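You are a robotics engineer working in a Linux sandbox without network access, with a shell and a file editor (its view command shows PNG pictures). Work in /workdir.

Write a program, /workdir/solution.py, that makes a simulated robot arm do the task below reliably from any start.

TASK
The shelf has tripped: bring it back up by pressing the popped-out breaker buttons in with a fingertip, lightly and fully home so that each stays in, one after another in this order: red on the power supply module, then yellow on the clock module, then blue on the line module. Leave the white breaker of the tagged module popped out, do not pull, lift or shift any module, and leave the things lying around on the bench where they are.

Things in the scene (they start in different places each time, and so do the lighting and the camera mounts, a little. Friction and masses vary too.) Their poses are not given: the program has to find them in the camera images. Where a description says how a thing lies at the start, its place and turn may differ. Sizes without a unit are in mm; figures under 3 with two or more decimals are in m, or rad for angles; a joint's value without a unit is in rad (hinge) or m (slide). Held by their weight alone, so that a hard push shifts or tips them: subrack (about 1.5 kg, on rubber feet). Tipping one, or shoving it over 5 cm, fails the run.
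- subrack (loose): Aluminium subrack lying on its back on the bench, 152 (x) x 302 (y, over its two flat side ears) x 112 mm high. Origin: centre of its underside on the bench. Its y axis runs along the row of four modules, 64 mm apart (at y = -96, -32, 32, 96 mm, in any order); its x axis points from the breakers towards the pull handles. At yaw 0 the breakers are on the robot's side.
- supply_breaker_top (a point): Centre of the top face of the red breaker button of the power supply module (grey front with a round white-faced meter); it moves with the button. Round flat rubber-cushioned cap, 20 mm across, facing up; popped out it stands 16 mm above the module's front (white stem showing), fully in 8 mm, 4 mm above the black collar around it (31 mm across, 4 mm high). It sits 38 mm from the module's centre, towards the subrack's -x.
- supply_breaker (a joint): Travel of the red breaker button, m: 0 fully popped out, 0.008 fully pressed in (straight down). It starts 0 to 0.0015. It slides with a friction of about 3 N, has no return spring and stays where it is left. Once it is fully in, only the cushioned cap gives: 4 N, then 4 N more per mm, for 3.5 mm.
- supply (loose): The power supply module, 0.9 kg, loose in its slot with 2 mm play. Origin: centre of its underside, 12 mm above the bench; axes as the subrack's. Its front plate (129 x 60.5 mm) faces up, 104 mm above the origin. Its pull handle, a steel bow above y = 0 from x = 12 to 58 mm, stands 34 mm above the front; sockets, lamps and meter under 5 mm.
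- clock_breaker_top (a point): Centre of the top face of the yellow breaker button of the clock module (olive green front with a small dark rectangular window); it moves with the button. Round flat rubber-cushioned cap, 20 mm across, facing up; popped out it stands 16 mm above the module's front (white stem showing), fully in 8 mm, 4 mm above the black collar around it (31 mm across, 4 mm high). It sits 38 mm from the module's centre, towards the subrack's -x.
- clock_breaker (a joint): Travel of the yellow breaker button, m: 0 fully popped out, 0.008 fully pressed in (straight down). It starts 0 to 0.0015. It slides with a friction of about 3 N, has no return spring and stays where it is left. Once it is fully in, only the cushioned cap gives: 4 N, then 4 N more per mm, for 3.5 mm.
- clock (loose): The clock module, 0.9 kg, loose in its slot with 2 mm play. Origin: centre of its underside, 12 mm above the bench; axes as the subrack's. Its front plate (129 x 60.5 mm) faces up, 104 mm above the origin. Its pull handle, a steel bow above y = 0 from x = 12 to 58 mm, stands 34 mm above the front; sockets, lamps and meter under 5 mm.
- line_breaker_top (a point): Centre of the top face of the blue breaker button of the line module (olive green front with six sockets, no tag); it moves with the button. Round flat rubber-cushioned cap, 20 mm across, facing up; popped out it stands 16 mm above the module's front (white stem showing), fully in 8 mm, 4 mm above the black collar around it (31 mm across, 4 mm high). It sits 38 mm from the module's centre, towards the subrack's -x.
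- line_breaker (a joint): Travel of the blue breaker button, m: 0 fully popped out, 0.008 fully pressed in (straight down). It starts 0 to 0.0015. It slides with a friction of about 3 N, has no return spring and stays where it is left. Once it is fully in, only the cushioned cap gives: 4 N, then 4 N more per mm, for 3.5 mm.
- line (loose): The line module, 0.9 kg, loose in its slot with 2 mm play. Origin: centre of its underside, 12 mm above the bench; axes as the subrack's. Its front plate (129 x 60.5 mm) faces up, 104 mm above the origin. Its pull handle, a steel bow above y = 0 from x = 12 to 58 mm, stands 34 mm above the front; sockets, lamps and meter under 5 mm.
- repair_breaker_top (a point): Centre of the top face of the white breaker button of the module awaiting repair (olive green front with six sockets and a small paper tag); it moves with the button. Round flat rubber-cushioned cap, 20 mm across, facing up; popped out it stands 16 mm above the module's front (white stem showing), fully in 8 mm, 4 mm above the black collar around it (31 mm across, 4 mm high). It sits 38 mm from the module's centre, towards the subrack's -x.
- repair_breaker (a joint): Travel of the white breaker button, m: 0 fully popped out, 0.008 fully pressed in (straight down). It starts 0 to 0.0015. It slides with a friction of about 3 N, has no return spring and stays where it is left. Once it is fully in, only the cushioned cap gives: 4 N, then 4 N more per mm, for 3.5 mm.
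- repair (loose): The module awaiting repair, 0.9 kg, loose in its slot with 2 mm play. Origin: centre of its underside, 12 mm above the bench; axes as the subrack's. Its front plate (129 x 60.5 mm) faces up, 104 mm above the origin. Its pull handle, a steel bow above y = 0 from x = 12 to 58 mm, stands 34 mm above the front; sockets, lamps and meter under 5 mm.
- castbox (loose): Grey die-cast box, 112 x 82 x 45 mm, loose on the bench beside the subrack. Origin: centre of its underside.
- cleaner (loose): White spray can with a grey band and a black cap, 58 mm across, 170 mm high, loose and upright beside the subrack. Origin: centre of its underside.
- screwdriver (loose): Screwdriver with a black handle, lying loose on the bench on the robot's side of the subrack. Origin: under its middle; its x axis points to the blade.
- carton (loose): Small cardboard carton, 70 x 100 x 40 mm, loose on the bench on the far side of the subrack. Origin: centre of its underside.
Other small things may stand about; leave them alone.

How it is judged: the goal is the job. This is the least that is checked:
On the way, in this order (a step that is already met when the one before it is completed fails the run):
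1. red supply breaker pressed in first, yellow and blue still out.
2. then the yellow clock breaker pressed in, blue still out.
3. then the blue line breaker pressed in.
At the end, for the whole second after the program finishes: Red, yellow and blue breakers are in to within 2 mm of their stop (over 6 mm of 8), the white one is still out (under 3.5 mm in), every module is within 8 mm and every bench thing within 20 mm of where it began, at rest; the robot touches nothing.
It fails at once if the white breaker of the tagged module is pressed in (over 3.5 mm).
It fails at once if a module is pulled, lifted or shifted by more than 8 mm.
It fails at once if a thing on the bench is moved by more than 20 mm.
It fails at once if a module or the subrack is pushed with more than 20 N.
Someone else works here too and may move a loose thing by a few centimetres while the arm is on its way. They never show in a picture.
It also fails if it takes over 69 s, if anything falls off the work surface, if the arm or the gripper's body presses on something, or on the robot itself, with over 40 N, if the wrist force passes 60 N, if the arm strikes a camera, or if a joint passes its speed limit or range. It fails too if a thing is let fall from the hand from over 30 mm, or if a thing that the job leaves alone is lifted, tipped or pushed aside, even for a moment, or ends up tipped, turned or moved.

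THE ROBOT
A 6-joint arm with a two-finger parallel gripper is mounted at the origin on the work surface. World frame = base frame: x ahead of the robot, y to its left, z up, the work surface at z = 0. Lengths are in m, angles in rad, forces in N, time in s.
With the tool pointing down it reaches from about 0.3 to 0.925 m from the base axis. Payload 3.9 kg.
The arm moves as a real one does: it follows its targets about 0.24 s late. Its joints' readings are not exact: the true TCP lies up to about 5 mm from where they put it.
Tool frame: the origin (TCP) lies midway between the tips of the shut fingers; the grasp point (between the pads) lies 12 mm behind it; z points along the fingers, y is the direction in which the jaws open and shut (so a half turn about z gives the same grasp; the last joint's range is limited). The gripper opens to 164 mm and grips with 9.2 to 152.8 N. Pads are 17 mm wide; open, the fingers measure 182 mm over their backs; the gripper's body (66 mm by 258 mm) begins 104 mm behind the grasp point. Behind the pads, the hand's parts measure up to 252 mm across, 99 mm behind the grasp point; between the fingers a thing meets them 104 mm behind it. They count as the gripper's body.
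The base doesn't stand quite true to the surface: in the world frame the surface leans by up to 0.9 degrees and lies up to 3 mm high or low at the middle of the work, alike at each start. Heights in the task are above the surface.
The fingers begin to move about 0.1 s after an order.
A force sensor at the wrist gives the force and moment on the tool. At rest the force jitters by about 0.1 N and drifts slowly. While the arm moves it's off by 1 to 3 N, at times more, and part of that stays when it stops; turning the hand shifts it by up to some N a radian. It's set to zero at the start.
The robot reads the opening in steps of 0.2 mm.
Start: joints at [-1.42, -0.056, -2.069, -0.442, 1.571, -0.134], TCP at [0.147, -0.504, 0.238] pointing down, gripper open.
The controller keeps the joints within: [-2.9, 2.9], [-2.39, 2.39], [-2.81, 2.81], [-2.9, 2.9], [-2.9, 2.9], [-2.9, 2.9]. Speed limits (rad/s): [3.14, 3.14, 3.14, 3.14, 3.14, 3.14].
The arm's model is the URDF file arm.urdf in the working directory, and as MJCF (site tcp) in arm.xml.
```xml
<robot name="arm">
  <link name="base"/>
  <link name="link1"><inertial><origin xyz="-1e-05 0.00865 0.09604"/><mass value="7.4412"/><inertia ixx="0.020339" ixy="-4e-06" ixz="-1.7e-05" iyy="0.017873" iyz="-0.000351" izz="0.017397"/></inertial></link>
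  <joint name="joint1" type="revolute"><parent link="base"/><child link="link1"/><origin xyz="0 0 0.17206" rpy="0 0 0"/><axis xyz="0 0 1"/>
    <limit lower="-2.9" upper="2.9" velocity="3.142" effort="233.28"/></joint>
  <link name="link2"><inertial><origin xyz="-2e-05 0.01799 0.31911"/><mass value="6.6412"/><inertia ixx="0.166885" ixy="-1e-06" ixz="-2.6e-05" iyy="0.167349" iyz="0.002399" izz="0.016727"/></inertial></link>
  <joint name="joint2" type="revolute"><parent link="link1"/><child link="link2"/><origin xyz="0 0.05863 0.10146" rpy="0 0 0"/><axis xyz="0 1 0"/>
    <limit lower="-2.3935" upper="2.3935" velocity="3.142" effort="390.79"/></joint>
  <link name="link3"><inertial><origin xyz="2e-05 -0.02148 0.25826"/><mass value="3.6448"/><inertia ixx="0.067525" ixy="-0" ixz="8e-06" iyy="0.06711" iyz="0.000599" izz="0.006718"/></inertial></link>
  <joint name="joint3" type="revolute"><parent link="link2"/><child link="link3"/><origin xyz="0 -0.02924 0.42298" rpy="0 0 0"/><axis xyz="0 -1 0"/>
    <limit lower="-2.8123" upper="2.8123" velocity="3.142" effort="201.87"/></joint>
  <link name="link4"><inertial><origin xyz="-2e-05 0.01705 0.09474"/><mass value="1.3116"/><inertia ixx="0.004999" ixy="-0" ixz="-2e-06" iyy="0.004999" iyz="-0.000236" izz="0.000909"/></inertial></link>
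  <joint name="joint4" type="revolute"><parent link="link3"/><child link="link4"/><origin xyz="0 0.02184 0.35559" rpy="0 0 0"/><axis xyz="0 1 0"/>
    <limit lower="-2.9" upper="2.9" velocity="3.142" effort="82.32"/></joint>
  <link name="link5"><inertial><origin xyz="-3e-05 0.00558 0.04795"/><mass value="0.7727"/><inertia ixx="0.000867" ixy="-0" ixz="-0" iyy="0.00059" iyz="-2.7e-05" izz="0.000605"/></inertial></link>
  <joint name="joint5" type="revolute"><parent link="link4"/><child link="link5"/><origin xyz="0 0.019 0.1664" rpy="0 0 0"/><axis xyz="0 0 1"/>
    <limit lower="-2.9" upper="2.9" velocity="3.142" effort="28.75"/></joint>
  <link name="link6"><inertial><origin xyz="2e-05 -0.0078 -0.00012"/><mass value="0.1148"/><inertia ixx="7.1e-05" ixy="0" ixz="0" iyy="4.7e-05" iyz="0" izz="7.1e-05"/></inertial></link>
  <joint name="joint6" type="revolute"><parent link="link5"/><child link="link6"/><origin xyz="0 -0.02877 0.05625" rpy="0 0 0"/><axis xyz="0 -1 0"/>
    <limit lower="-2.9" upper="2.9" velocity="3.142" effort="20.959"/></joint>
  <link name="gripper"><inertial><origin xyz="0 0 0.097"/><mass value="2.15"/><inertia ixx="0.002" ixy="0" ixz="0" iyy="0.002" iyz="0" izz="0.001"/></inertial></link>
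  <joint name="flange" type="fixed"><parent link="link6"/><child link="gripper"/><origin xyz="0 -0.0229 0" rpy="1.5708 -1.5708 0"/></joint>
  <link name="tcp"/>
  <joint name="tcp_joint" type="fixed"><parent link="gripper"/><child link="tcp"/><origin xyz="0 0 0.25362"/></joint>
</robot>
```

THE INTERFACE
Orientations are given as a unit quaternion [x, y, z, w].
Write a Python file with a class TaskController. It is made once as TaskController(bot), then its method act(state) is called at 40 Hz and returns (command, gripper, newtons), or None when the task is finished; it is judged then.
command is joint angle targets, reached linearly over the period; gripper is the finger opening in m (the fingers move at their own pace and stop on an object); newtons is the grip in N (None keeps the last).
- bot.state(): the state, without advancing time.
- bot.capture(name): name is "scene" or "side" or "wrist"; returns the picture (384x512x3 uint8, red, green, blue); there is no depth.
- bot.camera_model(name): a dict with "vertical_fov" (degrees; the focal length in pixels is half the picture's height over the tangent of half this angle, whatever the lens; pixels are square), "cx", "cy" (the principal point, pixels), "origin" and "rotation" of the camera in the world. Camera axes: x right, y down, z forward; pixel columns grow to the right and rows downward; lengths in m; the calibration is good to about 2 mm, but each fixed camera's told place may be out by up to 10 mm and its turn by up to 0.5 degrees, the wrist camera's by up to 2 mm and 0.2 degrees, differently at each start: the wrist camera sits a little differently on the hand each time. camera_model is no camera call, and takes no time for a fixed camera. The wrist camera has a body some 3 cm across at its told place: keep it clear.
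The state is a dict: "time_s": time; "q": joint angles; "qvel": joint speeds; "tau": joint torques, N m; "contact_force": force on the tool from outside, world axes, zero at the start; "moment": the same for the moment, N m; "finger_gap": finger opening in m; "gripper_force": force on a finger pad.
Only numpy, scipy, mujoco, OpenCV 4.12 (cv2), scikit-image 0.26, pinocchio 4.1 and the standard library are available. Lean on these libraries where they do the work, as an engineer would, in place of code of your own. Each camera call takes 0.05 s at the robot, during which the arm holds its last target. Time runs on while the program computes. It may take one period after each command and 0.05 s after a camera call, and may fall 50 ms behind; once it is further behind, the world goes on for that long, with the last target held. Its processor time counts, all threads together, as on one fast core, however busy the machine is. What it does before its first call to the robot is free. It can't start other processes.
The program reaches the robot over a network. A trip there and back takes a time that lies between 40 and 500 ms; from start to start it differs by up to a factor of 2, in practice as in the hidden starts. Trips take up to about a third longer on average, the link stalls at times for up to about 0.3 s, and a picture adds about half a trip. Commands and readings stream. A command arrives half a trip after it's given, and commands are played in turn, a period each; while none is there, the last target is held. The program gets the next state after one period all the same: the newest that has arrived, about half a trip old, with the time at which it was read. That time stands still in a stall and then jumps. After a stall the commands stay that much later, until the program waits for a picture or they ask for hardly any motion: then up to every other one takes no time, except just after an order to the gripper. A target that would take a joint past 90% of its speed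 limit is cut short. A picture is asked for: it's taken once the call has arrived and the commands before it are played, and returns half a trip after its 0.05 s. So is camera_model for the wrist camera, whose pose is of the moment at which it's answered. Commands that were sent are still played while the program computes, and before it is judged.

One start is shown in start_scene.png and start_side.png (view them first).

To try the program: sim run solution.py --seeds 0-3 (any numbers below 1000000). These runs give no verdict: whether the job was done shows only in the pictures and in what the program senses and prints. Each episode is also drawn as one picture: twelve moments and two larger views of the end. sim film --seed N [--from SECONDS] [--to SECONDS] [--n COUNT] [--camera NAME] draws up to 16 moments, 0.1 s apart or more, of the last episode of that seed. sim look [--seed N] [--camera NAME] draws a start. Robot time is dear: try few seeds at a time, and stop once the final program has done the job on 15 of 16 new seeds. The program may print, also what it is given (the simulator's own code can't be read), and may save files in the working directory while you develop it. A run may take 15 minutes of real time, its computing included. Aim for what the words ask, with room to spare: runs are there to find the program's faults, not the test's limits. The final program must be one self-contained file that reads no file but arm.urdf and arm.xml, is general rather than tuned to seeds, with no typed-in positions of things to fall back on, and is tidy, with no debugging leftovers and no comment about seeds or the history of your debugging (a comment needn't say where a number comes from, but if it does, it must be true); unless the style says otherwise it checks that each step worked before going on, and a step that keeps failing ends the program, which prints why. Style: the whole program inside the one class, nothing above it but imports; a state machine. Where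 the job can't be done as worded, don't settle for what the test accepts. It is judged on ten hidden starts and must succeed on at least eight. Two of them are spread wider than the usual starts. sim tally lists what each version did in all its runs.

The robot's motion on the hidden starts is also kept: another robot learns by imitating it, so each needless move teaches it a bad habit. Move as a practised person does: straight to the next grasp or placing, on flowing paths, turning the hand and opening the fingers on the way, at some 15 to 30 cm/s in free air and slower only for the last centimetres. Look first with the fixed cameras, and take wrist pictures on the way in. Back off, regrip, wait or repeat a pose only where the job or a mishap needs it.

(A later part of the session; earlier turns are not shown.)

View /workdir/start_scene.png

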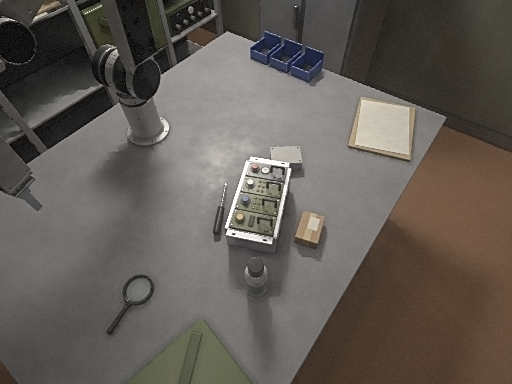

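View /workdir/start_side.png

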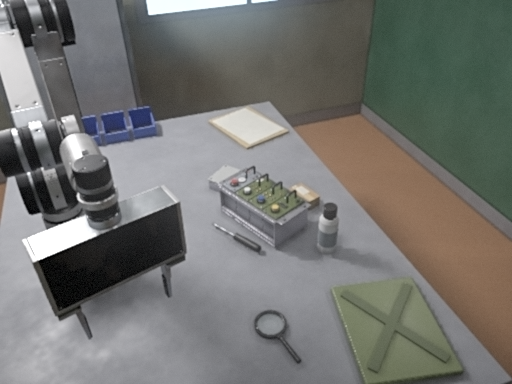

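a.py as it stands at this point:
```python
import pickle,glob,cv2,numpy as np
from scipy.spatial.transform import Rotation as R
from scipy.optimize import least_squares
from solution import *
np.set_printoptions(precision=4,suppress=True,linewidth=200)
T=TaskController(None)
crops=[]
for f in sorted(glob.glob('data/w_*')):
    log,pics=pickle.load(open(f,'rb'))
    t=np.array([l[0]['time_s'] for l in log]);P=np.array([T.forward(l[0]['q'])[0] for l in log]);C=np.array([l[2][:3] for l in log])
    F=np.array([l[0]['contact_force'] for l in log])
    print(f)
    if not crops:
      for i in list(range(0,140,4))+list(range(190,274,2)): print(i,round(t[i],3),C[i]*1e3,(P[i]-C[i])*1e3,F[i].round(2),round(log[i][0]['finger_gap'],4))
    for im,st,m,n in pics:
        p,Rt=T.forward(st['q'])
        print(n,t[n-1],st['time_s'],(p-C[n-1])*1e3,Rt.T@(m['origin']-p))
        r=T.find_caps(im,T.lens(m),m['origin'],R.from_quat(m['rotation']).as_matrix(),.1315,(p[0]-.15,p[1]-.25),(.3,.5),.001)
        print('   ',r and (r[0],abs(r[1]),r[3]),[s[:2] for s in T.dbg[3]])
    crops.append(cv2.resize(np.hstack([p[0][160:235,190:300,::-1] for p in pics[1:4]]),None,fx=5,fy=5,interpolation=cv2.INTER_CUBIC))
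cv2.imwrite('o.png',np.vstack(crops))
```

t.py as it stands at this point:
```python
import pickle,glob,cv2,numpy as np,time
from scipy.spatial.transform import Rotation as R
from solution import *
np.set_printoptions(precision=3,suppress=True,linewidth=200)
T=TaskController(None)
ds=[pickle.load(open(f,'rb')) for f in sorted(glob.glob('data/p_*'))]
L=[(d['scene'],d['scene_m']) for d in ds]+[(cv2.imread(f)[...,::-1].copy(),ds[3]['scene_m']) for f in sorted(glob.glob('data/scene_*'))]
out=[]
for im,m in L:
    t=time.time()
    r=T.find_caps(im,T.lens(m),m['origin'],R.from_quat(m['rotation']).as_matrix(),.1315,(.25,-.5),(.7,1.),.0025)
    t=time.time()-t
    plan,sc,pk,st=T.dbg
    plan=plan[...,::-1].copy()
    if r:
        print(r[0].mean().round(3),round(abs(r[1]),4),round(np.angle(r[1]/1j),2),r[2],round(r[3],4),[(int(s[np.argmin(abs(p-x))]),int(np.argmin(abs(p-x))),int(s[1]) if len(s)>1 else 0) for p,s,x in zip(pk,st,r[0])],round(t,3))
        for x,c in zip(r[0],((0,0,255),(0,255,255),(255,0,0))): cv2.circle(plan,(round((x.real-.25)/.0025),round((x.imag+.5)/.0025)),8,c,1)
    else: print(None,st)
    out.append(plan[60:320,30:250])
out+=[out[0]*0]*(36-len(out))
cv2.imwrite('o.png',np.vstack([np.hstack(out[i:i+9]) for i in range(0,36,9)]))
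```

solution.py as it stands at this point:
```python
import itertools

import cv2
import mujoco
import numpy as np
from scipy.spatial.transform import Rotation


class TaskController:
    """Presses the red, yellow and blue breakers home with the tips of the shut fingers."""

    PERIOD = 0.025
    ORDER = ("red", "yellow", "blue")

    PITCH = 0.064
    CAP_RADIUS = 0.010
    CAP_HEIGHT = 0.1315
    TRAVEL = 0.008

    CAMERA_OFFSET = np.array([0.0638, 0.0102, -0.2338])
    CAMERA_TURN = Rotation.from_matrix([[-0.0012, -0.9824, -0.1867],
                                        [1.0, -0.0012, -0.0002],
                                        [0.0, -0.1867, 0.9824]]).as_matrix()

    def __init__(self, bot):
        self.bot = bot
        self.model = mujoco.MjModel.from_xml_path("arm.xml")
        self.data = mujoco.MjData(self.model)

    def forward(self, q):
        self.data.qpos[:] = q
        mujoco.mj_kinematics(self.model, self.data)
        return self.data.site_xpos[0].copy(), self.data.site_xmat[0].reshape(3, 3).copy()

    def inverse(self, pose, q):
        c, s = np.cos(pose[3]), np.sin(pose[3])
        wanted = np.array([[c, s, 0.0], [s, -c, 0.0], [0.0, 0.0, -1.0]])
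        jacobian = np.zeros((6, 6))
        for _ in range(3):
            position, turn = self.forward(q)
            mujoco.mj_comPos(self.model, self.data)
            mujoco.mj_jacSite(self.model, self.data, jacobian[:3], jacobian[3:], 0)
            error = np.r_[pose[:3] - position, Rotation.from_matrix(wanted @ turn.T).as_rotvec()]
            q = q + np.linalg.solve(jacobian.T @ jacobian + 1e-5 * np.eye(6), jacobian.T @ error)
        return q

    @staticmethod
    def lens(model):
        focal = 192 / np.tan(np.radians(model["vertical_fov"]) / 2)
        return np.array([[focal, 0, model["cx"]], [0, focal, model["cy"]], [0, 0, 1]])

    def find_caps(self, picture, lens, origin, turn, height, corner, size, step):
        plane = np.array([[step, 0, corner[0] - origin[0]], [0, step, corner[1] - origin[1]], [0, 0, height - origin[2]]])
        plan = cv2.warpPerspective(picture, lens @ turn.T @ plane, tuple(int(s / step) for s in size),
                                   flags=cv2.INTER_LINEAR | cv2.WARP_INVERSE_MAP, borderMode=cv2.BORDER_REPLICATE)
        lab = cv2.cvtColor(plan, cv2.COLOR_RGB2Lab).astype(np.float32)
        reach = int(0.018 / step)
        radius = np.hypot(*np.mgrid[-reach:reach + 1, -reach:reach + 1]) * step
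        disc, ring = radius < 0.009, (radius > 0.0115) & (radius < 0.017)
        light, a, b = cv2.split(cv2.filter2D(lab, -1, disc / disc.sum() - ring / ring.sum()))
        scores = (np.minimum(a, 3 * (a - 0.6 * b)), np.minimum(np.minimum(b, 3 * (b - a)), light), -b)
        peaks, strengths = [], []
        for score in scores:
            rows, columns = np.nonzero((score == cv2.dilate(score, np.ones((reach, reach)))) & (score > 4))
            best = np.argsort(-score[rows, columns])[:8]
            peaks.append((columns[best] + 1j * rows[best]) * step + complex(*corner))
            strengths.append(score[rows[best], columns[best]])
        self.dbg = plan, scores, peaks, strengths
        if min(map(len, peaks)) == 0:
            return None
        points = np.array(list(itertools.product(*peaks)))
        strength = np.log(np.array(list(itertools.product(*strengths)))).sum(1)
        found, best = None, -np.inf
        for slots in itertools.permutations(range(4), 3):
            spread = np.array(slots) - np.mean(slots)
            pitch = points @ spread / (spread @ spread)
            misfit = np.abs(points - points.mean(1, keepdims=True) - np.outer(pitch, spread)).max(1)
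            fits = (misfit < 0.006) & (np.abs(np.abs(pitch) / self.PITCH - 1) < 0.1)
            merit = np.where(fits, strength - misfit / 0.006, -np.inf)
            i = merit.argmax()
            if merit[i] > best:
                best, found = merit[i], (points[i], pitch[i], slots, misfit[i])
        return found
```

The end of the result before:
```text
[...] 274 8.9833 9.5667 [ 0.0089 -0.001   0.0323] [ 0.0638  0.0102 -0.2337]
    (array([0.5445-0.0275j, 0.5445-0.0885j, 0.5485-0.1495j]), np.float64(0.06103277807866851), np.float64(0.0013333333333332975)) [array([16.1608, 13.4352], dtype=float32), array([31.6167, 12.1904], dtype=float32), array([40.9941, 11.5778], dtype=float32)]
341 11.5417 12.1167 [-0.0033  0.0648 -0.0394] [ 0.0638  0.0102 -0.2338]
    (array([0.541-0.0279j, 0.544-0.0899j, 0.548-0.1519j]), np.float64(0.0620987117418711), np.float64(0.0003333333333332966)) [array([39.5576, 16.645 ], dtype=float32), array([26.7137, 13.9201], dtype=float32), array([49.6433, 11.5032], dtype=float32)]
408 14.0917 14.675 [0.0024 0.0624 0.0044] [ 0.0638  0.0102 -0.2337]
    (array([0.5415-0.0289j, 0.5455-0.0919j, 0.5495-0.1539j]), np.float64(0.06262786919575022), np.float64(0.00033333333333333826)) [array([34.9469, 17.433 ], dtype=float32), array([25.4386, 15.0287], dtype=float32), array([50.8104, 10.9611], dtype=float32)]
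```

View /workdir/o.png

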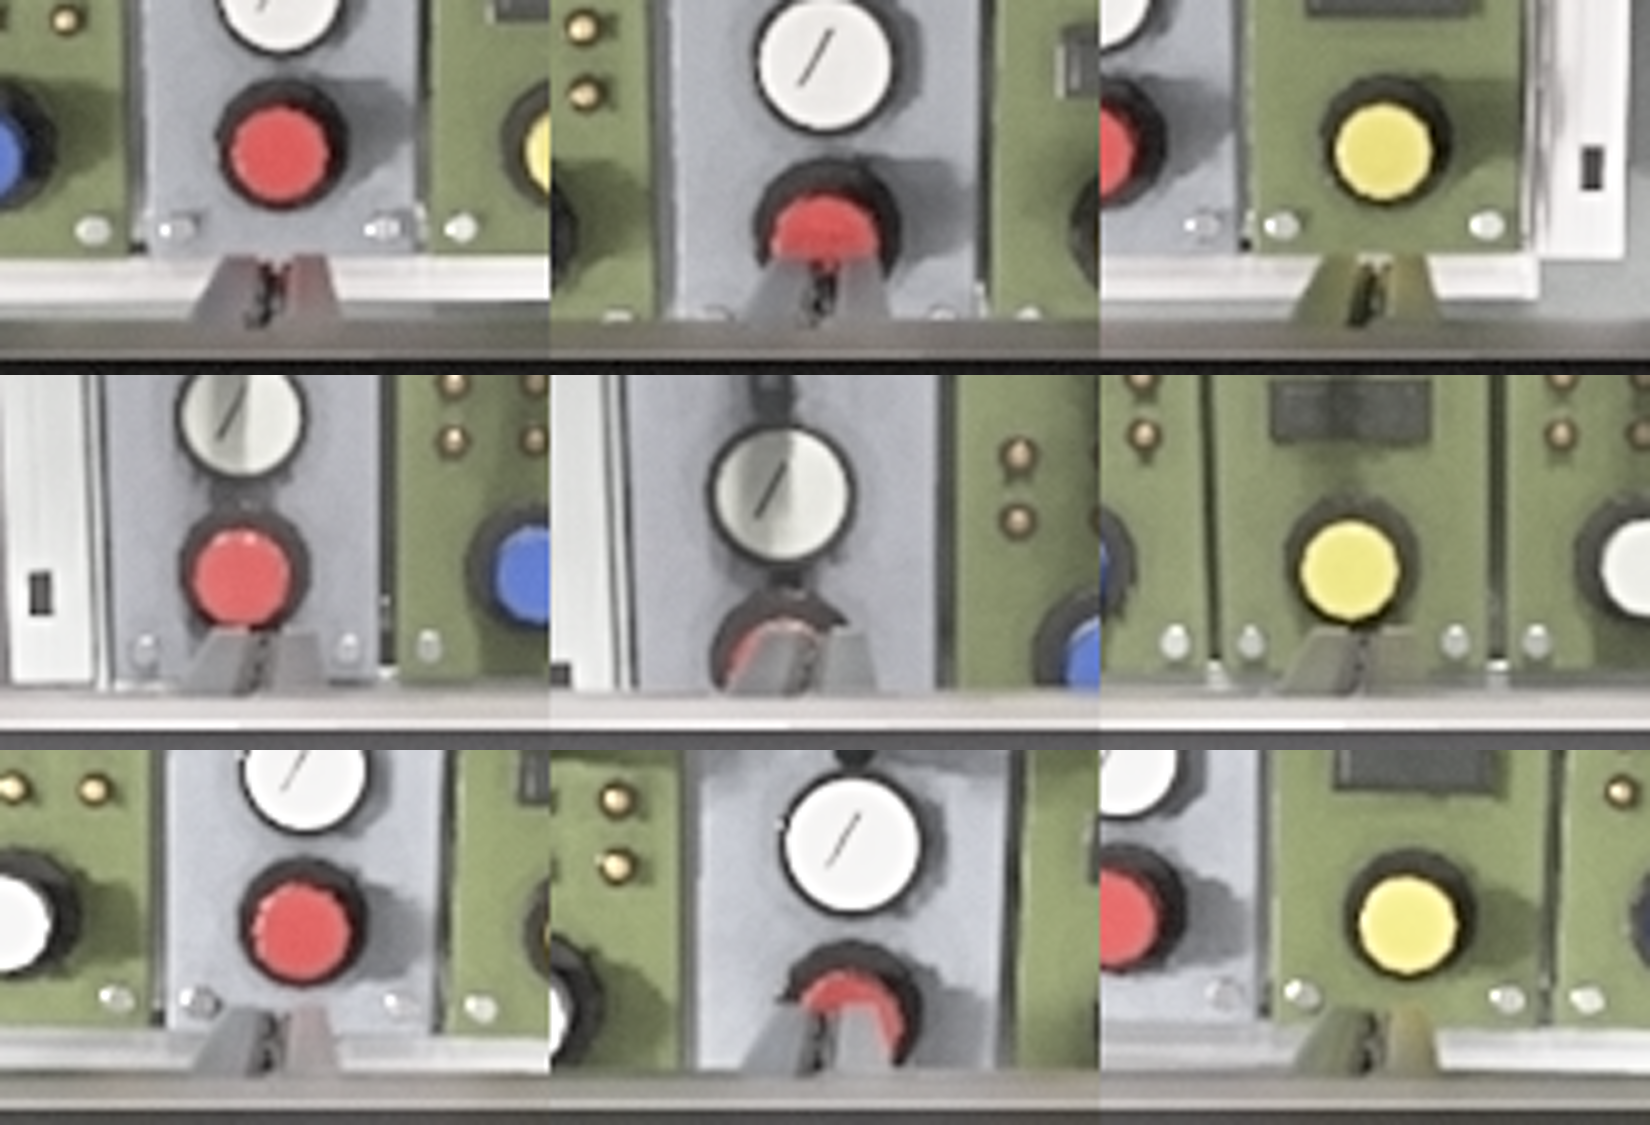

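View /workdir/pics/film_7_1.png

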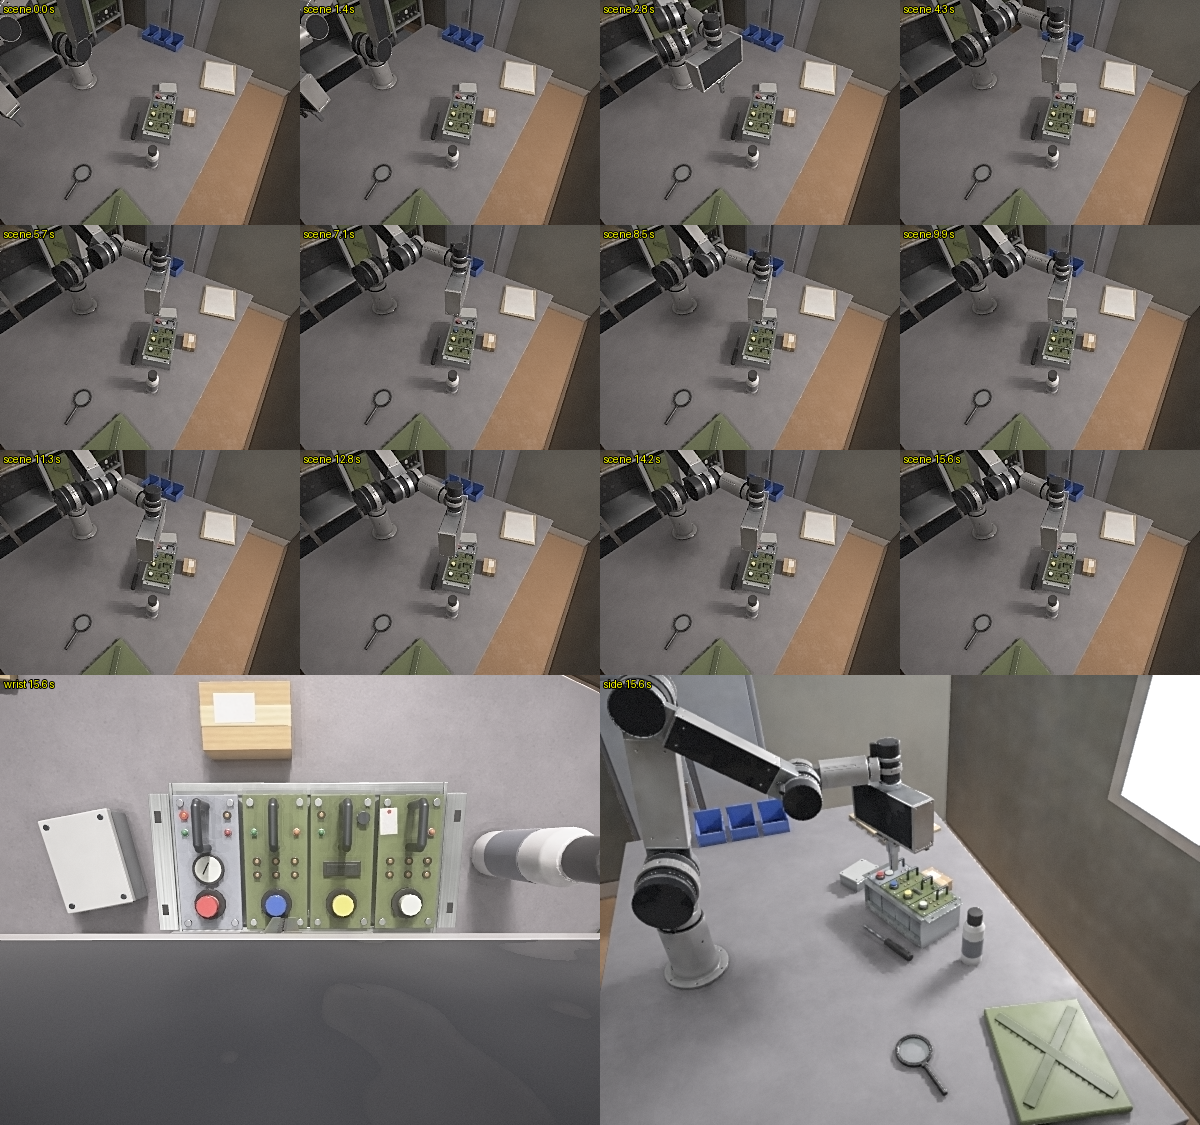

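```bash
cd /workdir; cat > a.py <<'E'
import pickle,glob,cv2,numpy as np
from scipy.spatial.transform import Rotation as R
from scipy.optimize import least_squares
from scipy.signal import lsim
from solution import *
np.set_printoptions(precision=4,suppress=True,linewidth=200)
T=TaskController(None)
obs=[]
for e,f in enumerate(sorted(glob.glob('data/w_*'))):
    log,pics=pickle.load(open(f,'rb'))
    t=np.array([l[0]['time_s'] for l in log]);Q=np.array([l[0]['q'] for l in log]);C=np.array([l[1] for l in log])
    for a,b in ((1,140),(274,341),(341,408)):
      tc=np.arange(b-a)*.025; j=0
      def res(x):
        tt,y,_=lsim(([1],np.polymul([x[1],1],[x[2],1])),C[a:b,j]-C[a,j],tc)
        return np.interp(t[a:b]-t[a]-x[0],tc,y)+C[a,j]-Q[a:b,j]
      r=least_squares(res,[.3,.1,.05]);print(r.x,np.abs(r.fun).max(), 'trip',(pics[1][1]['time_s']-t[191]-.075)/1.5)
    for k,(im,st,m,n) in enumerate(pics):
        if k==2: continue
        p,Rt=T.forward(st['q']);K=T.lens(m);Rc=R.from_quat(m['rotation']).as_matrix()
        r=T.find_caps(im,K,m['origin'],Rc,.1315,(p[0]-.15,p[1]-.25),(.3,.5),.001)
        for c,x in enumerate(r[0]):
            u=K@Rc.T@(np.array([x.real,x.imag,.1315])-m['origin']);u=u[:2]/u[2]
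            pt=cv2.resize(cv2.getRectSubPix(im,(31,31),tuple(u)),None,fx=5,fy=5).astype(float)
            ref=pt[67:88,67:88].mean((0,1)); v=pt@ref/(ref@ref)
            n_,lb=cv2.connectedComponents((v>.72).astype(np.uint8)); mk=cv2.morphologyEx((lb==lb[77,77]).astype(np.uint8),cv2.MORPH_OPEN,cv2.getStructuringElement(2,(41,41)))
            yy,xx=np.nonzero(mk); uu=u+(np.array([xx.mean(),yy.mean()])-77)/5
            obs.append((e,c,uu,m['origin'],Rc,K,r[2][c]));print(e,k,c,(uu-u).round(2),round(np.sqrt(len(xx)/np.pi)/5/K[0,0]*(m['origin'][2]-.1315)*1e3,2))
def res(x,fk=None):
    o=[]
    for e,c,u,org,Rc,K,_ in obs:
        P=np.r_[x[4+e*6+c*2:6+e*6+c*2],x[1+e]];v=Rc.T@(P-org);v=v[:2]/v[2];v=v*(1+(x[0] if fk is None else fk)*(v@v))
        o+=list(v*K[0,0]+K[:2,2]-u)
    return o
for fk in (None,0):
  r=least_squares(res,np.r_[0,[.13]*3,[.55,0]*9],args=(fk,));print(r.x[:4],np.std(r.fun))
  P=r.x[4:].reshape(3,3,2);print(np.linalg.norm(P-np.roll(P,1,1),axis=2))
E
python a.py
```

```text
[0.3242 0.102  0.1019] 0.0003625868899137519 trip 0.24446666666666664
[1.125  0.1358 0.0017] 0.000726178304581715 trip 0.24446666666666664
[1.05   0.1421 0.0029] 0.002279189337222931 trip 0.24446666666666664
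0 0 0 [-0.31  0.24] 9.55
0 0 1 [-0.44  0.01] 9.79
0 0 2 [-0.08 -0.37] 9.38
0 1 0 [ 0.09 -0.25] 9.32
0 1 1 [-0.34  0.57] 9.56
0 1 2 [-4.18  2.29] 13.4
0 3 0 [-3.75  2.56] 13.8
0 3 1 [0.13 0.27] 9.45
0 3 2 [-4.6   1.65] 13.74
0 4 0 [-0.06  0.33] 9.55
0 4 1 [-0.77  0.34] 9.89
0 4 2 [ 0.   -0.22] 9.22
[0.3485 0.1025 0.1025] 0.0004887126869828062 trip 0.2500000000000001
[1.0917 0.1404 0.0049] 0.0007178405246166227 trip 0.2500000000000001
[1.129  0.     0.1339] 0.0034206473794560766 trip 0.2500000000000001
1 0 0 [-0.04 -0.19] 9.78
1 0 1 [ 0.41 -0.16] 9.92
1 0 2 [-0.23 -0.39] 9.56
1 1 0 [-3.86  1.31] 12.56
1 1 1 [ 0.09 -0.47] 9.85
1 1 2 [-0.5  -0.71] 9.46
1 3 0 [-4.98  0.34] 14.01
1 3 1 [ 0.2  -0.48] 9.65
1 3 2 [ 0.49 -0.71] 9.55
1 4 0 [-4.94  0.08] 13.26
1 4 1 [-0.36 -0.58] 9.67
1 4 2 [-0.21  1.13] 10.09
[0.4299 0.0279 0.1462] 0.0006363914673110926 trip 0.3499999999999998
[1.3084 0.1558 0.0001] 0.000809372343218373 trip 0.3499999999999998
[1.2768 0.1329 0.0703] 0.0038112666370951342 trip 0.3499999999999998
2 0 0 [-0.6  -0.16] 9.63
2 0 1 [-0.27  0.25] 9.96
2 0 2 [-1.05 -0.57] 10.0
2 1 0 [-0.49  0.34] 9.52
2 1 1 [-0.32  0.  ] 9.82
2 1 2 [-0.71 -0.18] 9.91
2 3 0 [-3.62  2.54] 14.22
2 3 1 [ 0.02 -0.15] 9.61
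2 3 2 [-0.26 -0.21] 9.43
2 4 0 [-3.97  2.19] 14.72
2 4 1 [-0.83  0.31] 9.58
2 4 2 [-0.57  0.28] 9.24
[0.056  0.1275 0.1255 0.1245] 0.8759282857216382
[[0.0653 0.0632 0.1285]
 [0.0678 0.1305 0.0626]
 [0.128  0.0655 0.0625]]
[       0.            0.1299        0.1279 54457626.3684] 20.02585850330774
[[       0.0654        0.063         0.1284]
 [       0.0679        0.1304        0.0625]
 [23527211.5967 12027881.5084 11499619.7071]]
scipy/optimize/_lsq/trf.py:527: RuntimeWarning: overflow encountered in dot
  cost_new = 0.5 * np.dot(f_new, f_new)
scipy/signal/_ltisys.py:1970: RuntimeWarning: overflow encountered in matmul
  xout[i] = xout[i-1] @ Ad + U[i-1] @ Bd0 + U[i] @ Bd1
scipy/signal/_ltisys.py:1972: RuntimeWarning: overflow encountered in matmul
  yout = squeeze(xout @ C.T) + squeeze(U @ D.T)
scipy/signal/_ltisys.py:1972: RuntimeWarning: invalid value encountered in matmul
  yout = squeeze(xout @ C.T) + squeeze(U @ D.T)
scipy/linalg/_matfuncs.py:389: RuntimeWarning: overflow encountered in matmul
  eAw = eAw @ eAw
scipy/signal/_ltisys.py:1968: RuntimeWarning: invalid value encountered in subtract
  Bd0 = expMT[n_states:n_states + n_inputs, :n_states] - Bd1
scipy/signal/_ltisys.py:1970: RuntimeWarning: invalid value encountered in matmul
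  xout[i] = xout[i-1] @ Ad + U[i-1] @ Bd0 + U[i] @ Bd1
scipy/linalg/_matfuncs.py:389: RuntimeWarning: invalid value encountered in matmul
  eAw = eAw @ eAw
```

```bash
cd /workdir; python - <<'E'
s=open('a.py').read()
a=s.index("            pt=cv2");b=s.index("            obs.append")
s=s[:a]+'''            V=im.max(2).astype(np.float32);rad=K[0,0]*.01/(m['origin'][2]-.128)
            ang=np.exp(2j*np.pi*np.arange(48)/48);rr=np.arange(.6,1.35,.02)*rad
            z=complex(*u)+np.outer(ang,rr)
            pr=cv2.GaussianBlur(cv2.remap(V,z.real.astype('f4'),z.imag.astype('f4'),cv2.INTER_CUBIC),(7,1),1.5)
            ed=z[np.arange(48),np.gradient(pr,axis=1).argmin(1)]
            ft=least_squares(lambda x:abs(ed-x[0]-1j*x[1])-x[2],[*u,rad],loss='cauchy',f_scale=.3).x
            uu=ft[:2];xx=np.zeros(int((ft[2]*5)**2*np.pi))
'''+s[b:]
s=s.replace("((1,140),(274,341),(341,408))","((1,140),(275,341),(342,408))").replace("[.13]*3,[.55,0]*9","[.13]*3,[.55,-.1]*9")
open('a.py','w').write(s)
E
python a.py 2>&1 | grep -v -i -e warn -e '^  '
```

```text
[0.3242 0.102  0.1019] 0.0003625868899137519 trip 0.24446666666666664
[0.4334 0.1358 0.0018] 0.0007419473282246902 trip 0.24446666666666664
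[0.3917 0.142  0.003 ] 0.0005811624507563451 trip 0.24446666666666664
0 0 0 [-0.17  0.2 ] 9.78
0 0 1 [-0.4   0.01] 10.03
0 0 2 [ 0.17 -0.38] 9.47
0 1 0 [ 0.19 -0.28] 9.56
0 1 1 [-0.24  0.36] 9.85
0 1 2 [-0.17  0.28] 9.23
0 3 0 [-0.62  0.53] 9.42
0 3 1 [0.19 0.32] 9.71
0 3 2 [-0.77  0.05] 9.11
0 4 0 [0.08 0.07] 9.72
0 4 1 [-0.98 -0.71] 10.51
0 4 2 [ 0.18 -0.2 ] 9.47
[0.3485 0.1025 0.1025] 0.0004887126869828062 trip 0.2500000000000001
[0.3917 0.1403 0.005 ] 0.0007613510625603366 trip 0.2500000000000001
[0.4041 0.1338 0.    ] 0.0008211814882928548 trip 0.2500000000000001
1 0 0 [-0.08  0.06] 9.88
1 0 1 [ 0.39 -0.09] 9.98
1 0 2 [-0.16 -0.22] 9.66
1 1 0 [ 0.05 -0.25] 9.7
1 1 1 [ 0.14 -0.29] 9.77
1 1 2 [-0.6  -0.57] 9.56
1 3 0 [ 1.89 -0.59] 10.09
1 3 1 [ 0.16 -0.33] 9.86
1 3 2 [ 0.38 -0.41] 9.62
1 4 0 [ 0.77 -0.48] 10.14
1 4 1 [-0.39 -0.54] 9.87
1 4 2 [-0.09 -0.59] 9.44
[0.4299 0.0279 0.1462] 0.0006363914673110926 trip 0.3499999999999998
[0.4417 0.1556 0.0003] 0.0008284732055251487 trip 0.3499999999999998
[0.3948 0.1344 0.0677] 0.00023734957348259256 trip 0.3499999999999998
2 0 0 [-0.43 -0.12] 9.88
2 0 1 [-0.19  0.29] 10.21
2 0 2 [-0.77 -0.83] 10.25
2 1 0 [-0.32  0.41] 9.76
2 1 1 [-0.24 -0.11] 10.06
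2 1 2 [-0.17 -0.51] 9.95
2 3 0 [-0.5   0.12] 9.53
2 3 1 [ 0.09 -0.09] 9.82
2 3 2 [ 0.03 -0.45] 9.71
2 4 0 [-0.73  0.07] 9.48
2 4 1 [-0.78  0.3 ] 9.72
2 4 2 [-0.37  0.38] 9.43
[0.004  0.1238 0.1234 0.1239] 0.37371635759409644
[[0.0653 0.0633 0.1286]
 [0.0642 0.1276 0.0635]
 [0.1276 0.0642 0.0634]]
[0.     0.124  0.1236 0.124 ] 0.37395690835303647
[[0.0653 0.0633 0.1286]
 [0.0642 0.1276 0.0635]
 [0.1276 0.0642 0.0634]]
```

```bash
cd /workdir; cat > solution.py <<'E'
import itertools

import cv2
import mujoco
import numpy as np
from scipy.spatial.transform import Rotation


class TaskController:
    """Presses the red, yellow and blue breakers home with the tips of the shut fingers.

    States: survey, then for each breaker travel -> aim -> approach -> press, then withdraw.
    A pose is (x, y, z, yaw) of the TCP, pointing down. Places on the bench are complex, x + iy.
    """

    PERIOD = 0.025
    COLOURS = ("red", "yellow", "blue")
    TRIES = 3

    # The breakers
    PITCH = 0.064
    CAP_HEIGHT = 0.1315         # popped out, above the bench
    TRAVEL = 0.0075             # typical way in
    LEAST_TRAVEL = 0.0065
    CUSHION_PRELOAD = 4.0
    CUSHION_RATE = 4000.0

    # Motion in free air
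    SPEED = 0.28
    ACCELERATION = 0.7
    SETTLE_TIME = 0.35          # lets the arm catch up with its target before a picture
    INNER_RADIUS = 0.42         # long moves bow out to this distance from the base
    FAR_VIEW = (0.025, 0.090)   # TCP short of a cap and above it, so that the hand doesn't hide it
    NEAR_VIEW = (0.015, 0.040)
    WIDE_VIEW = (0.060, 0.130)

    # Pressing
    PRESS_SPEED = 0.016
    HEIGHT_DOUBT = 0.005        # how far a cap may be above or below its estimate
    TOUCH_FORCE = 1.4
    HOME_FORCE = 6.0
    FORCE_LIMIT = 10.0
    PROVEN_TRAVEL = 0.005       # a shorter slide means that the tips stopped on something else
    PRESS_TIME = 9.0

    def __init__(self, bot):
        self.bot = bot
        self.model = mujoco.MjModel.from_xml_path("arm.xml")
        self.data = mujoco.MjData(self.model)
        # OpenCV builds its Lab tables on first use: have that done before the clock runs.
        cv2.cvtColor(np.zeros((1, 1, 3), np.uint8), cv2.COLOR_RGB2Lab)

        self.phase = self.survey
        self.reading = None
        self.q = self.pose = None           # what was last commanded
        self.path = iter(())
        self.lens = self.mount = None       # of the wrist camera
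        self.caps = self.heading = None     # places of the coloured caps; direction across their row
        self.top = self.CAP_HEIGHT          # height of a popped-out cap, as the arm's joints tell it
        self.pressed = 0
        self.mishaps = 0
        self.touch = None                   # height at which the present cap was first felt
        self.free_forces, self.forces = [], []
        self.deadline = None

    def act(self, state):
        self.reading = state
        while self.phase is not None:
            pose = self.phase()
            if pose is not None:
                self.pose = pose
                self.q = self.inverse(pose, self.q)
                return self.q, 0.0, 20.0
        return None

    # ---- States: each returns the next pose, or hands over to another state and returns None ----

    def survey(self):
        """Find the row of caps with a fixed camera and set off for the first one."""
        self.q = np.array(self.reading["q"])
        position, turn = self.forward(self.q)
        self.pose = np.r_[position, np.arctan2(turn[1, 0], turn[0, 0])]
        self.lens, origin, rotation = self.camera("wrist")
        self.mount = turn.T @ (origin - position), turn.T @ rotation

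        for name in ("scene", "side") * self.TRIES:
            row = self.find_row(self.bot.capture(name), *self.camera(name),
                                centre=0.6 + 0j, size=(0.7, 1.0), step=0.0025, contrast=3.5)
            if row is not None:
                break
        else:
            return self.stop("the fixed cameras don't show the row of breakers")
        self.caps, pitch = row
        self.heading = self.across(pitch, self.caps.mean())

        goal = self.viewpoint(self.FAR_VIEW)
        middle = (self.pose[:3] + goal[:3]) / 2
        middle[:2] *= max(1.0, 2 * self.INNER_RADIUS / np.hypot(*middle[:2]) - 1)
        self.start(self.travel, middle, goal)

    def travel(self):
        """Move to where the wrist camera sees the next cap."""
        pose = next(self.path, None)
        if pose is None:
            self.path = itertools.repeat(self.pose, round(self.SETTLE_TIME / self.PERIOD))
            self.phase = self.aim
        return pose

    def aim(self):
        """Measure the caps afresh from the wrist, since the subrack may have been moved."""
        pose = next(self.path, None)
        if pose is not None:
            return pose
        picture = self.bot.capture("wrist")
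        self.reading = self.bot.state()
        if self.reading["finger_gap"] > 0.004:
            return self.retry("the fingers are not shut")
        position, turn = self.forward(self.reading["q"])
        origin = position + turn @ self.mount[0]
        row = self.find_row(picture, self.lens, origin, turn @ self.mount[1],
                            centre=self.caps.mean(), size=(0.36, 0.40), step=0.001, contrast=13.0)
        if row is None:
            return self.retry("the wrist camera doesn't show the row of breakers")
        caps, pitch = row
        if self.pressed == 0 and self.touch is None:
            # Until a cap has been felt, the apparent spacing of the caps gives their height.
            scale, below = self.PITCH / abs(pitch), complex(*origin[:2])
            caps = below + (caps - below) * scale
            self.top = origin[2] - (origin[2] - self.top) * scale
        cap = caps[self.pressed]
        print(f"{self.COLOURS[self.pressed]}: seen {1000 * abs(cap - self.caps[self.pressed]):.1f} mm "
              f"from where it was expected")
        self.caps, self.heading = caps, self.across(pitch, self.heading)

        self.free_forces, self.forces = [self.reading["contact_force"][2]], []
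        goal = np.array([cap.real, cap.imag, self.top + self.HEIGHT_DOUBT, self.pose[3]])
        self.start(self.approach, np.r_[goal[:2], self.pose[2]], goal, self.PRESS_SPEED)

    def approach(self):
        """Curve down to just above the cap, arriving at pressing speed."""
        if self.feel()[1] > self.FORCE_LIMIT:
            return self.retry("the hand met something on the way down")
        pose = next(self.path, None)
        if pose is None:
            self.deadline = self.reading["time_s"] + self.PRESS_TIME
            self.phase = self.press
        return pose

    def press(self):
        """Push straight down until the cushion resists, and check that the button slid its way in."""
        height, force = self.feel()
        if self.touch is None and force > self.TOUCH_FORCE and height < self.top + self.HEIGHT_DOUBT:
            self.touch = height

        if force > self.HOME_FORCE and self.touch is not None:
            home = height + (force - self.CUSHION_PRELOAD) / self.CUSHION_RATE
            if self.touch - home < self.PROVEN_TRAVEL:
                return self.retry("the fingertips stopped before the button had slid in")
            print(f"{self.COLOURS[self.pressed]}: home at {force:.1f} N after sliding "
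                  f"{1000 * (self.touch - home):.1f} mm; top felt {1000 * (self.touch - self.top):+.1f} mm "
                  f"from its estimate")
            return self.advance(home)
        if self.touch is None and height < self.top - self.HEIGHT_DOUBT - 0.002:
            return self.retry("no button was felt")
        if self.touch is not None and height < self.touch - self.TRAVEL - self.HEIGHT_DOUBT - 0.002:
            return self.retry("no stop was felt")
        if self.reading["time_s"] > self.deadline:
            return self.retry("the button did not come home in time")

        pose = self.pose.copy()
        pose[2] -= np.clip(pose[2] - self.safe_depth(height, force), 0.0, self.PRESS_SPEED * self.PERIOD)
        return pose

    def withdraw(self):
        """Lift clear of the shelf and finish."""
        pose = next(self.path, None)
        if pose is None:
            self.phase = None
        return pose

    # ---- Transitions ----

    def start(self, phase, via, goal, end_speed=0.0):
        self.path = self.curve(self.pose, via, goal, end_speed)
        self.phase = phase

    def hop(self, view):
        goal = self.viewpoint(view)
        self.start(self.travel, np.r_[self.pose[:2], goal[2]], goal)

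    def lift(self):
        goal = self.pose.copy()
        goal[2] = max(goal[2], self.top + 0.06)
        self.start(self.withdraw, (self.pose[:3] + goal[:3]) / 2, goal)

    def advance(self, home):
        self.top, self.touch, self.mishaps = home + self.TRAVEL, None, 0
        self.pressed += 1
        if self.pressed < len(self.COLOURS):
            self.hop(self.NEAR_VIEW)
        else:
            print("all three breakers are in")
            self.lift()

    def retry(self, why):
        self.mishaps += 1
        why = f"{self.COLOURS[self.pressed]}: {why}"
        if self.mishaps < self.TRIES:
            print(f"{why}; looking again")
            self.hop(np.add(self.WIDE_VIEW, (0.0, 0.05 * (self.mishaps - 1))))
        else:
            self.stop(why)

    def stop(self, why):
        print(f"giving up: {why}")
        self.lift()

    # ---- Force ----

    def feel(self):
        """The fingertips' height and the upward force on them, zeroed on the way down in free air."""
        height = self.forward(self.reading["q"])[0][2]
        force = self.reading["contact_force"][2]
        if height > self.top + self.HEIGHT_DOUBT:
            self.free_forces.append(force)
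        self.forces.append(force)
        return height, np.median(self.forces[-3:]) - np.median(self.free_forces[-15:])

    def safe_depth(self, height, force):
        """The lowest target that can't press harder than FORCE_LIMIT, however late the readings are.

        The button is sure to slide LEAST_TRAVEL from where it is first touched. Beyond that, the
        target leads the last height read by no more than the cushion takes up within the limit.
        """
        if self.touch is None:
            highest_top = min(height, self.top + self.HEIGHT_DOUBT)
            sure_slide = max(highest_top - self.LEAST_TRAVEL, self.top - self.LEAST_TRAVEL)
        else:
            sure_slide = self.touch - self.LEAST_TRAVEL
        give = (self.FORCE_LIMIT - max(force, self.CUSHION_PRELOAD)) / self.CUSHION_RATE
        return min(sure_slide, height) - give

    # ---- Vision ----

    def camera(self, name):
        model = self.bot.camera_model(name)
        focal = 384 / 2 / np.tan(np.radians(model["vertical_fov"]) / 2)
        lens = np.array([[focal, 0.0, model["cx"]], [0.0, focal, model["cy"]], [0.0, 0.0, 1.0]])
        return lens, np.array(model["origin"]), Rotation.from_quat(model["rotation"]).as_matrix()

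    def find_row(self, picture, lens, origin, rotation, centre, size, step, contrast):
        """The places of the three coloured caps and the step from slot to slot, or None."""
        corner, below = centre - complex(*size) / 2, complex(*origin[:2])
        drop = origin[2] - self.top
        to_ray = np.array([[step, 0.0, corner.real - origin[0]],
                           [0.0, step, corner.imag - origin[1]],
                           [0.0, 0.0, -drop]])
        plan = cv2.warpPerspective(picture, lens @ rotation.T @ to_ray, tuple(round(s / step) for s in size),
                                   flags=cv2.INTER_LINEAR | cv2.WARP_INVERSE_MAP)
        places, strengths = [], []
        for index, score in enumerate(self.cap_scores(plan, step)):
            spots, strength = self.peaks(score, round(0.010 / step), contrast)
            if len(spots) == 0:
                return None
            sunk = self.TRAVEL if index < self.pressed else 0.0
            places.append(below + (corner + spots * step - below) * (1 + sunk / drop))
            strengths.append(strength)
        return self.best_row(np.array(list(itertools.product(*places))),
                             np.log(list(itertools.product(*strengths))).sum(axis=1))

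    @staticmethod
    def cap_scores(plan, step):
        """How much redder, yellower and bluer a cap-sized disc is than the ring around it."""
        reach = int(0.020 / step)
        radius = np.hypot(*np.mgrid[-reach:reach + 1, -reach:reach + 1]) * step
        disc, ring = radius < 0.0095, (radius > 0.0115) & (radius < 0.019)
        lab = cv2.cvtColor(plan, cv2.COLOR_RGB2Lab).astype(np.float32)
        light, a, b = cv2.split(cv2.filter2D(lab, -1, disc / disc.sum() - ring / ring.sum()))
        return np.minimum(a, 3 * (a - 0.6 * b)), np.minimum(np.minimum(b, 3 * (b - a)), light), -b

    @staticmethod
    def peaks(score, reach, least):
        """The strongest few local maxima, as (column + i row, to a fraction of a pixel) and value."""
        summit = score == cv2.dilate(score, np.ones((2 * reach + 1, 2 * reach + 1), np.uint8))
        rows, columns = np.nonzero((summit & (score > least))[reach:-reach, reach:-reach])
        values = score[rows + reach, columns + reach]
        best = np.argsort(-values)[:8]
        spots = []
        for row, column, value in zip(rows[best], columns[best], values[best]):
            patch = score[row:row + 2 * reach + 1, column:column + 2 * reach + 1]
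            moments = cv2.moments(np.maximum(patch - 0.6 * value, 0))
            spots.append(complex(column, row) + complex(moments["m10"], moments["m01"]) / moments["m00"])
        return np.array(spots), values[best]

    def best_row(self, triples, strength):
        """Of all (red, yellow, blue) triples, the strongest that fits three of four slots in a line."""
        tolerance = 0.006
        row, best = None, -np.inf
        for slots in itertools.permutations(range(4), 3):
            spread = np.array(slots) - np.mean(slots)
            pitch = triples @ spread / (spread @ spread)
            misfit = np.abs(triples - triples.mean(axis=1, keepdims=True) - np.outer(pitch, spread)).max(axis=1)
            fits = (misfit < tolerance) & (np.abs(np.abs(pitch) / self.PITCH - 1) < 0.1)
            merit = np.where(fits, strength - misfit / tolerance, -np.inf)
            index = merit.argmax()
            if merit[index] > best:
                row, best = (triples[index], pitch[index]), merit[index]
        return row

    @staticmethod
    def across(pitch, towards):
        """The unit direction across the row that is nearer to the direction given."""
        heading = 1j * pitch / abs(pitch)
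        return heading if (heading / towards).real > 0 else -heading

    # ---- Motion ----

    def viewpoint(self, view):
        place = self.caps[self.pressed] - view[0] * self.heading
        return np.array([place.real, place.imag, self.top + view[1], np.angle(self.heading)])

    def curve(self, start, via, goal, end_speed):
        """Poses, one a period, along the Bezier curve start-via-goal, with the hand turning on the way."""
        u = np.linspace(0.0, 1.0, 100)[:, None]
        points = (1 - u) ** 2 * start[:3] + 2 * u * (1 - u) * via + u ** 2 * goal[:3]
        lengths = np.r_[0.0, np.linalg.norm(np.diff(points, axis=0), axis=1).cumsum()]
        gone = speed = 0.0
        while gone < lengths[-1]:
            braking = np.sqrt(end_speed ** 2 + 2 * self.ACCELERATION * (lengths[-1] - gone))
            speed = min(speed + self.ACCELERATION * self.PERIOD, self.SPEED, braking)
            gone = min(gone + speed * self.PERIOD, lengths[-1])
            position = [np.interp(gone, lengths, axis) for axis in points.T]
            yield np.r_[position, start[3] + (goal[3] - start[3]) * gone / lengths[-1]]

    def forward(self, q):
        self.data.qpos[:] = q
        mujoco.mj_kinematics(self.model, self.data)
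        tcp = self.data.site("tcp")
        return tcp.xpos.copy(), tcp.xmat.reshape(3, 3).copy()

    def inverse(self, pose, q):
        c, s = np.cos(pose[3]), np.sin(pose[3])
        wanted = np.array([[c, s, 0.0], [s, -c, 0.0], [0.0, 0.0, -1.0]])
        jacobian = np.zeros((6, 6))
        for _ in range(3):
            position, turn = self.forward(q)
            mujoco.mj_comPos(self.model, self.data)
            mujoco.mj_jacSite(self.model, self.data, jacobian[:3], jacobian[3:], self.model.site("tcp").id)
            error = np.r_[pose[:3] - position, Rotation.from_matrix(wanted @ turn.T).as_rotvec()]
            q = q + np.linalg.solve(jacobian.T @ jacobian + 1e-5 * np.eye(6), jacobian.T @ error)
        return q
E
cat > t.py <<'E'
import pickle,glob,cv2,numpy as np,time
from scipy.spatial.transform import Rotation as R
from solution import *
np.set_printoptions(precision=4,suppress=True,linewidth=200)
class B:
    def camera_model(s,n): return s.m
b=B();T=TaskController(b)
pk=T.peaks;V=[]
def spy(*a):
    r=pk(a[0],a[1],2);V.append(r[1][:2].round().tolist());return pk(*a)
T.peaks=spy
ds=[pickle.load(open(f,'rb')) for f in sorted(glob.glob('data/p_*'))]
L=[(d[n],d[n+'_m']) for n in('side','scene') for d in ds]+[(cv2.imread(f)[...,::-1].copy(),ds[3]['scene_m']) for f in sorted(glob.glob('data/scene_*'))]
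for im,b.m in L:
    V.clear();r=T.find_row(im,*T.camera(0),.6+0j,(.7,1.),.0025,3.5);print(r and (r[0].mean().round(3),abs(r[1]).round(4)),V)
for f in sorted(glob.glob('data/w_*')):
    for im,st,b.m,n in pickle.load(open(f,'rb'))[1]:
        V.clear();t=time.process_time();r=T.find_row(im,*T.camera(0),.58-.06j,(.36,.4),.001,13);o=b.m['origin'][2]
        print(r and (r[0],round(o-(o-T.top)*.064/abs(r[1]),4)),V,round(time.process_time()-t,3))
E
python t.py
cat > dbg_tail.py <<'E'
import pickle,time
class TaskController(Base):
    def __init__(s,bot):
        s.log=[];s.pics=[];super().__init__(bot)
    def find_row(s,*a,**k):
        r=super().find_row(*a,**k);s.pics.append((a,k,r,s.top,s.pressed));return r
    def act(s,st):
        r=super().act(st)
        if r is None: pickle.dump((s.log,s.pics),open('data/r_%d.pkl'%(time.time()*1000),'wb'))
        else: s.log.append((st['time_s'],s.phase.__name__,s.pose.copy(),s.forward(st['q'])[0],st['contact_force'],s.top,s.touch))
        return r
E
(sed 's/^class TaskController/class Base/' solution.py; cat dbg_tail.py) > dbg.py
```

```text
(np.complex128(0.581-0.001j), np.float64(0.0614)) [[12.0, 5.0], [7.0, 7.0], [16.0, 5.0]]
(np.complex128(0.558-0.106j), np.float64(0.0628)) [[8.0, 3.0], [5.0, 5.0], [11.0, 5.0]]
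(np.complex128(0.602-0.149j), np.float64(0.0621)) [[11.0, 4.0], [9.0, 5.0], [13.0, 5.0]]
(np.complex128(0.556-0.086j), np.float64(0.0644)) [[5.0, 4.0], [7.0, 4.0], [12.0, 4.0]]
(np.complex128(0.588+0.015j), np.float64(0.0626)) [[14.0, 5.0], [11.0, 7.0], [18.0, 6.0]]
(np.complex128(0.56-0.092j), np.float64(0.0642)) [[13.0, 4.0], [8.0, 6.0], [15.0, 5.0]]
(np.complex128(0.603-0.139j), np.float64(0.0634)) [[12.0, 4.0], [9.0, 5.0], [13.0, 5.0]]
(np.complex128(0.548-0.086j), np.float64(0.0642)) [[12.0, 5.0], [10.0, 6.0], [16.0, 5.0]]
(np.complex128(0.536-0.033j), np.float64(0.064)) [[10.0, 4.0], [9.0, 6.0], [13.0, 4.0]]
(np.complex128(0.518+0.081j), np.float64(0.0634)) [[10.0, 4.0], [8.0, 5.0], [14.0, 4.0]]
(np.complex128(0.562+0.103j), np.float64(0.0624)) [[10.0, 4.0], [8.0, 6.0], [12.0, 5.0]]
(np.complex128(0.55+0.022j), np.float64(0.0611)) [[13.0, 4.0], [9.0, 6.0], [14.0, 5.0]]
(np.complex128(0.542-0.148j), np.float64(0.0621)) [[13.0, 3.0], [10.0, 6.0], [12.0, 5.0]]
(np.complex128(0.544+0.127j), np.float64(0.0595)) [[11.0, 5.0], [9.0, 6.0], [16.0, 6.0]]
(np.complex128(0.432+0.064j), np.float64(0.0628)) [[12.0, 4.0], [7.0, 6.0], [13.0, 5.0]]
(np.complex128(0.561-0.027j), np.float64(0.0613)) [[11.0, 4.0], [8.0, 6.0], [11.0, 5.0]]
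(np.complex128(0.505+0.019j), np.float64(0.0643)) [[12.0, 4.0], [9.0, 6.0], [15.0, 5.0]]
(np.complex128(0.536+0.073j), np.float64(0.0609)) [[10.0, 4.0], [8.0, 6.0], [13.0, 5.0]]
(np.complex128(0.484-0.091j), np.float64(0.0609)) [[12.0, 5.0], [10.0, 6.0], [15.0, 6.0]]
(np.complex128(0.499+0.02j), np.float64(0.0613)) [[10.0, 3.0], [8.0, 6.0], [11.0, 4.0]]
(np.complex128(0.522-0.15j), np.float64(0.0633)) [[7.0, 4.0], [10.0, 6.0], [15.0, 5.0]]
(np.complex128(0.494+0.002j), np.float64(0.063)) [[10.0, 4.0], [8.0, 6.0], [14.0, 4.0]]
(np.complex128(0.586-0.058j), np.float64(0.0634)) [[11.0, 5.0], [10.0, 6.0], [16.0, 5.0]]
(np.complex128(0.596-0.175j), np.float64(0.063)) [[15.0, 5.0], [10.0, 6.0], [15.0, 5.0]]
(np.complex128(0.589-0.074j), np.float64(0.0618)) [[15.0, 4.0], [10.0, 6.0], [13.0, 5.0]]
(np.complex128(0.593-0.125j), np.float64(0.0637)) [[14.0, 6.0], [11.0, 6.0], [18.0, 5.0]]
(np.complex128(0.531+0.046j), np.float64(0.0615)) [[9.0, 2.0], [7.0, 6.0], [8.0, 4.0]]
(np.complex128(0.496+0j), np.float64(0.0611)) [[12.0, 4.0], [9.0, 6.0], [14.0, 4.0]]
(np.complex128(0.501+0.008j), np.float64(0.0607)) [[13.0, 5.0], [10.0, 6.0], [17.0, 6.0]]
(np.complex128(0.566-0.015j), np.float64(0.0628)) [[11.0, 4.0], [9.0, 6.0], [14.0, 5.0]]
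(np.complex128(0.44+0.104j), np.float64(0.0634)) [[9.0, 4.0], [7.0, 6.0], [12.0, 5.0]]
(np.complex128(0.437+0.039j), np.float64(0.0635)) [[7.0, 4.0], [8.0, 6.0], [12.0, 4.0]]
(np.complex128(0.557-0.009j), np.float64(0.0644)) [[10.0, 4.0], [6.0, 5.0], [13.0, 4.0]]
(np.complex128(0.527+0.028j), np.float64(0.0597)) [[12.0, 3.0], [10.0, 6.0], [13.0, 4.0]]
(np.complex128(0.569-0.112j), np.float64(0.0616)) [[14.0, 5.0], [12.0, 6.0], [16.0, 6.0]]
(np.complex128(0.636-0.124j), np.float64(0.062)) [[14.0, 4.0], [9.0, 6.0], [13.0, 5.0]]
(np.complex128(0.619-0.1j), np.float64(0.0639)) [[14.0, 5.0], [11.0, 7.0], [18.0, 5.0]]
(np.complex128(0.473+0.094j), np.float64(0.0605)) [[9.0, 4.0], [8.0, 5.0], [12.0, 4.0]]
(array([0.6055-0.1391j, 0.6004-0.201j , 0.6102-0.0757j]), np.float64(0.1256)) [[39.0, 15.0], [23.0, 11.0], [46.0, 9.0]] 0.027
(array([0.6059-0.1395j, 0.6007-0.2012j, 0.6106-0.0764j]), np.float64(0.1251)) [[40.0, 16.0], [24.0, 12.0], [47.0, 9.0]] 0.029
(array([0.609 -0.14j  , 0.6   -0.2016j, 0.6114-0.0768j]), np.float64(0.1261)) [[29.0, 15.0], [24.0, 14.0], [46.0, 9.0]] 0.028
(array([0.6063-0.1411j, 0.601 -0.2028j, 0.6111-0.0777j]), np.float64(0.1258)) [[39.0, 13.0], [27.0, 12.0], [41.0, 9.0]] 0.028
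(array([0.6054-0.1372j, 0.6   -0.1995j, 0.6102-0.0745j]), np.float64(0.1255)) [[36.0, 16.0], [25.0, 14.0], [48.0, 11.0]] 0.028
(array([0.5543+0.0809j, 0.5994-0.0361j, 0.5777+0.0226j]), np.float64(0.1249)) [[34.0, 14.0], [25.0, 12.0], [45.0, 12.0]] 0.029
(array([0.5548+0.0807j, 0.5997-0.036j , 0.578 +0.0225j]), np.float64(0.1249)) [[36.0, 15.0], [27.0, 12.0], [46.0, 13.0]] 0.029
None [[11.0, 7.0]] 0.026
(array([0.5566+0.0791j, 0.6015-0.0379j, 0.5803+0.0199j]), np.float64(0.1255)) [[40.0, 14.0], [28.0, 14.0], [46.0, 14.0]] 0.029
(array([0.5557+0.0802j, 0.6007-0.0368j, 0.5795+0.0215j]), np.float64(0.1255)) [[36.0, 14.0], [26.0, 13.0], [45.0, 13.0]] 0.029
(array([0.5396-0.0262j, 0.5427-0.0891j, 0.5472-0.1497j]), np.float64(0.1203)) [[37.0, 17.0], [23.0, 14.0], [49.0, 14.0]] 0.027
(array([0.5401-0.0263j, 0.5428-0.0891j, 0.5477-0.1492j]), np.float64(0.1204)) [[39.0, 17.0], [24.0, 14.0], [48.0, 15.0]] 0.026
(array([0.5456-0.0273j, 0.5439-0.0884j, 0.5493-0.1488j]), np.float64(0.1183)) [[15.0, 13.0], [29.0, 14.0], [40.0, 15.0]] 0.025
(array([0.5408-0.0277j, 0.5436-0.0902j, 0.5485-0.1515j]), np.float64(0.1224)) [[38.0, 17.0], [23.0, 14.0], [50.0, 15.0]] 0.026
(array([0.5418-0.0291j, 0.5445-0.091j , 0.5498-0.1535j]), np.float64(0.1239)) [[34.0, 18.0], [23.0, 15.0], [51.0, 15.0]] 0.026
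```

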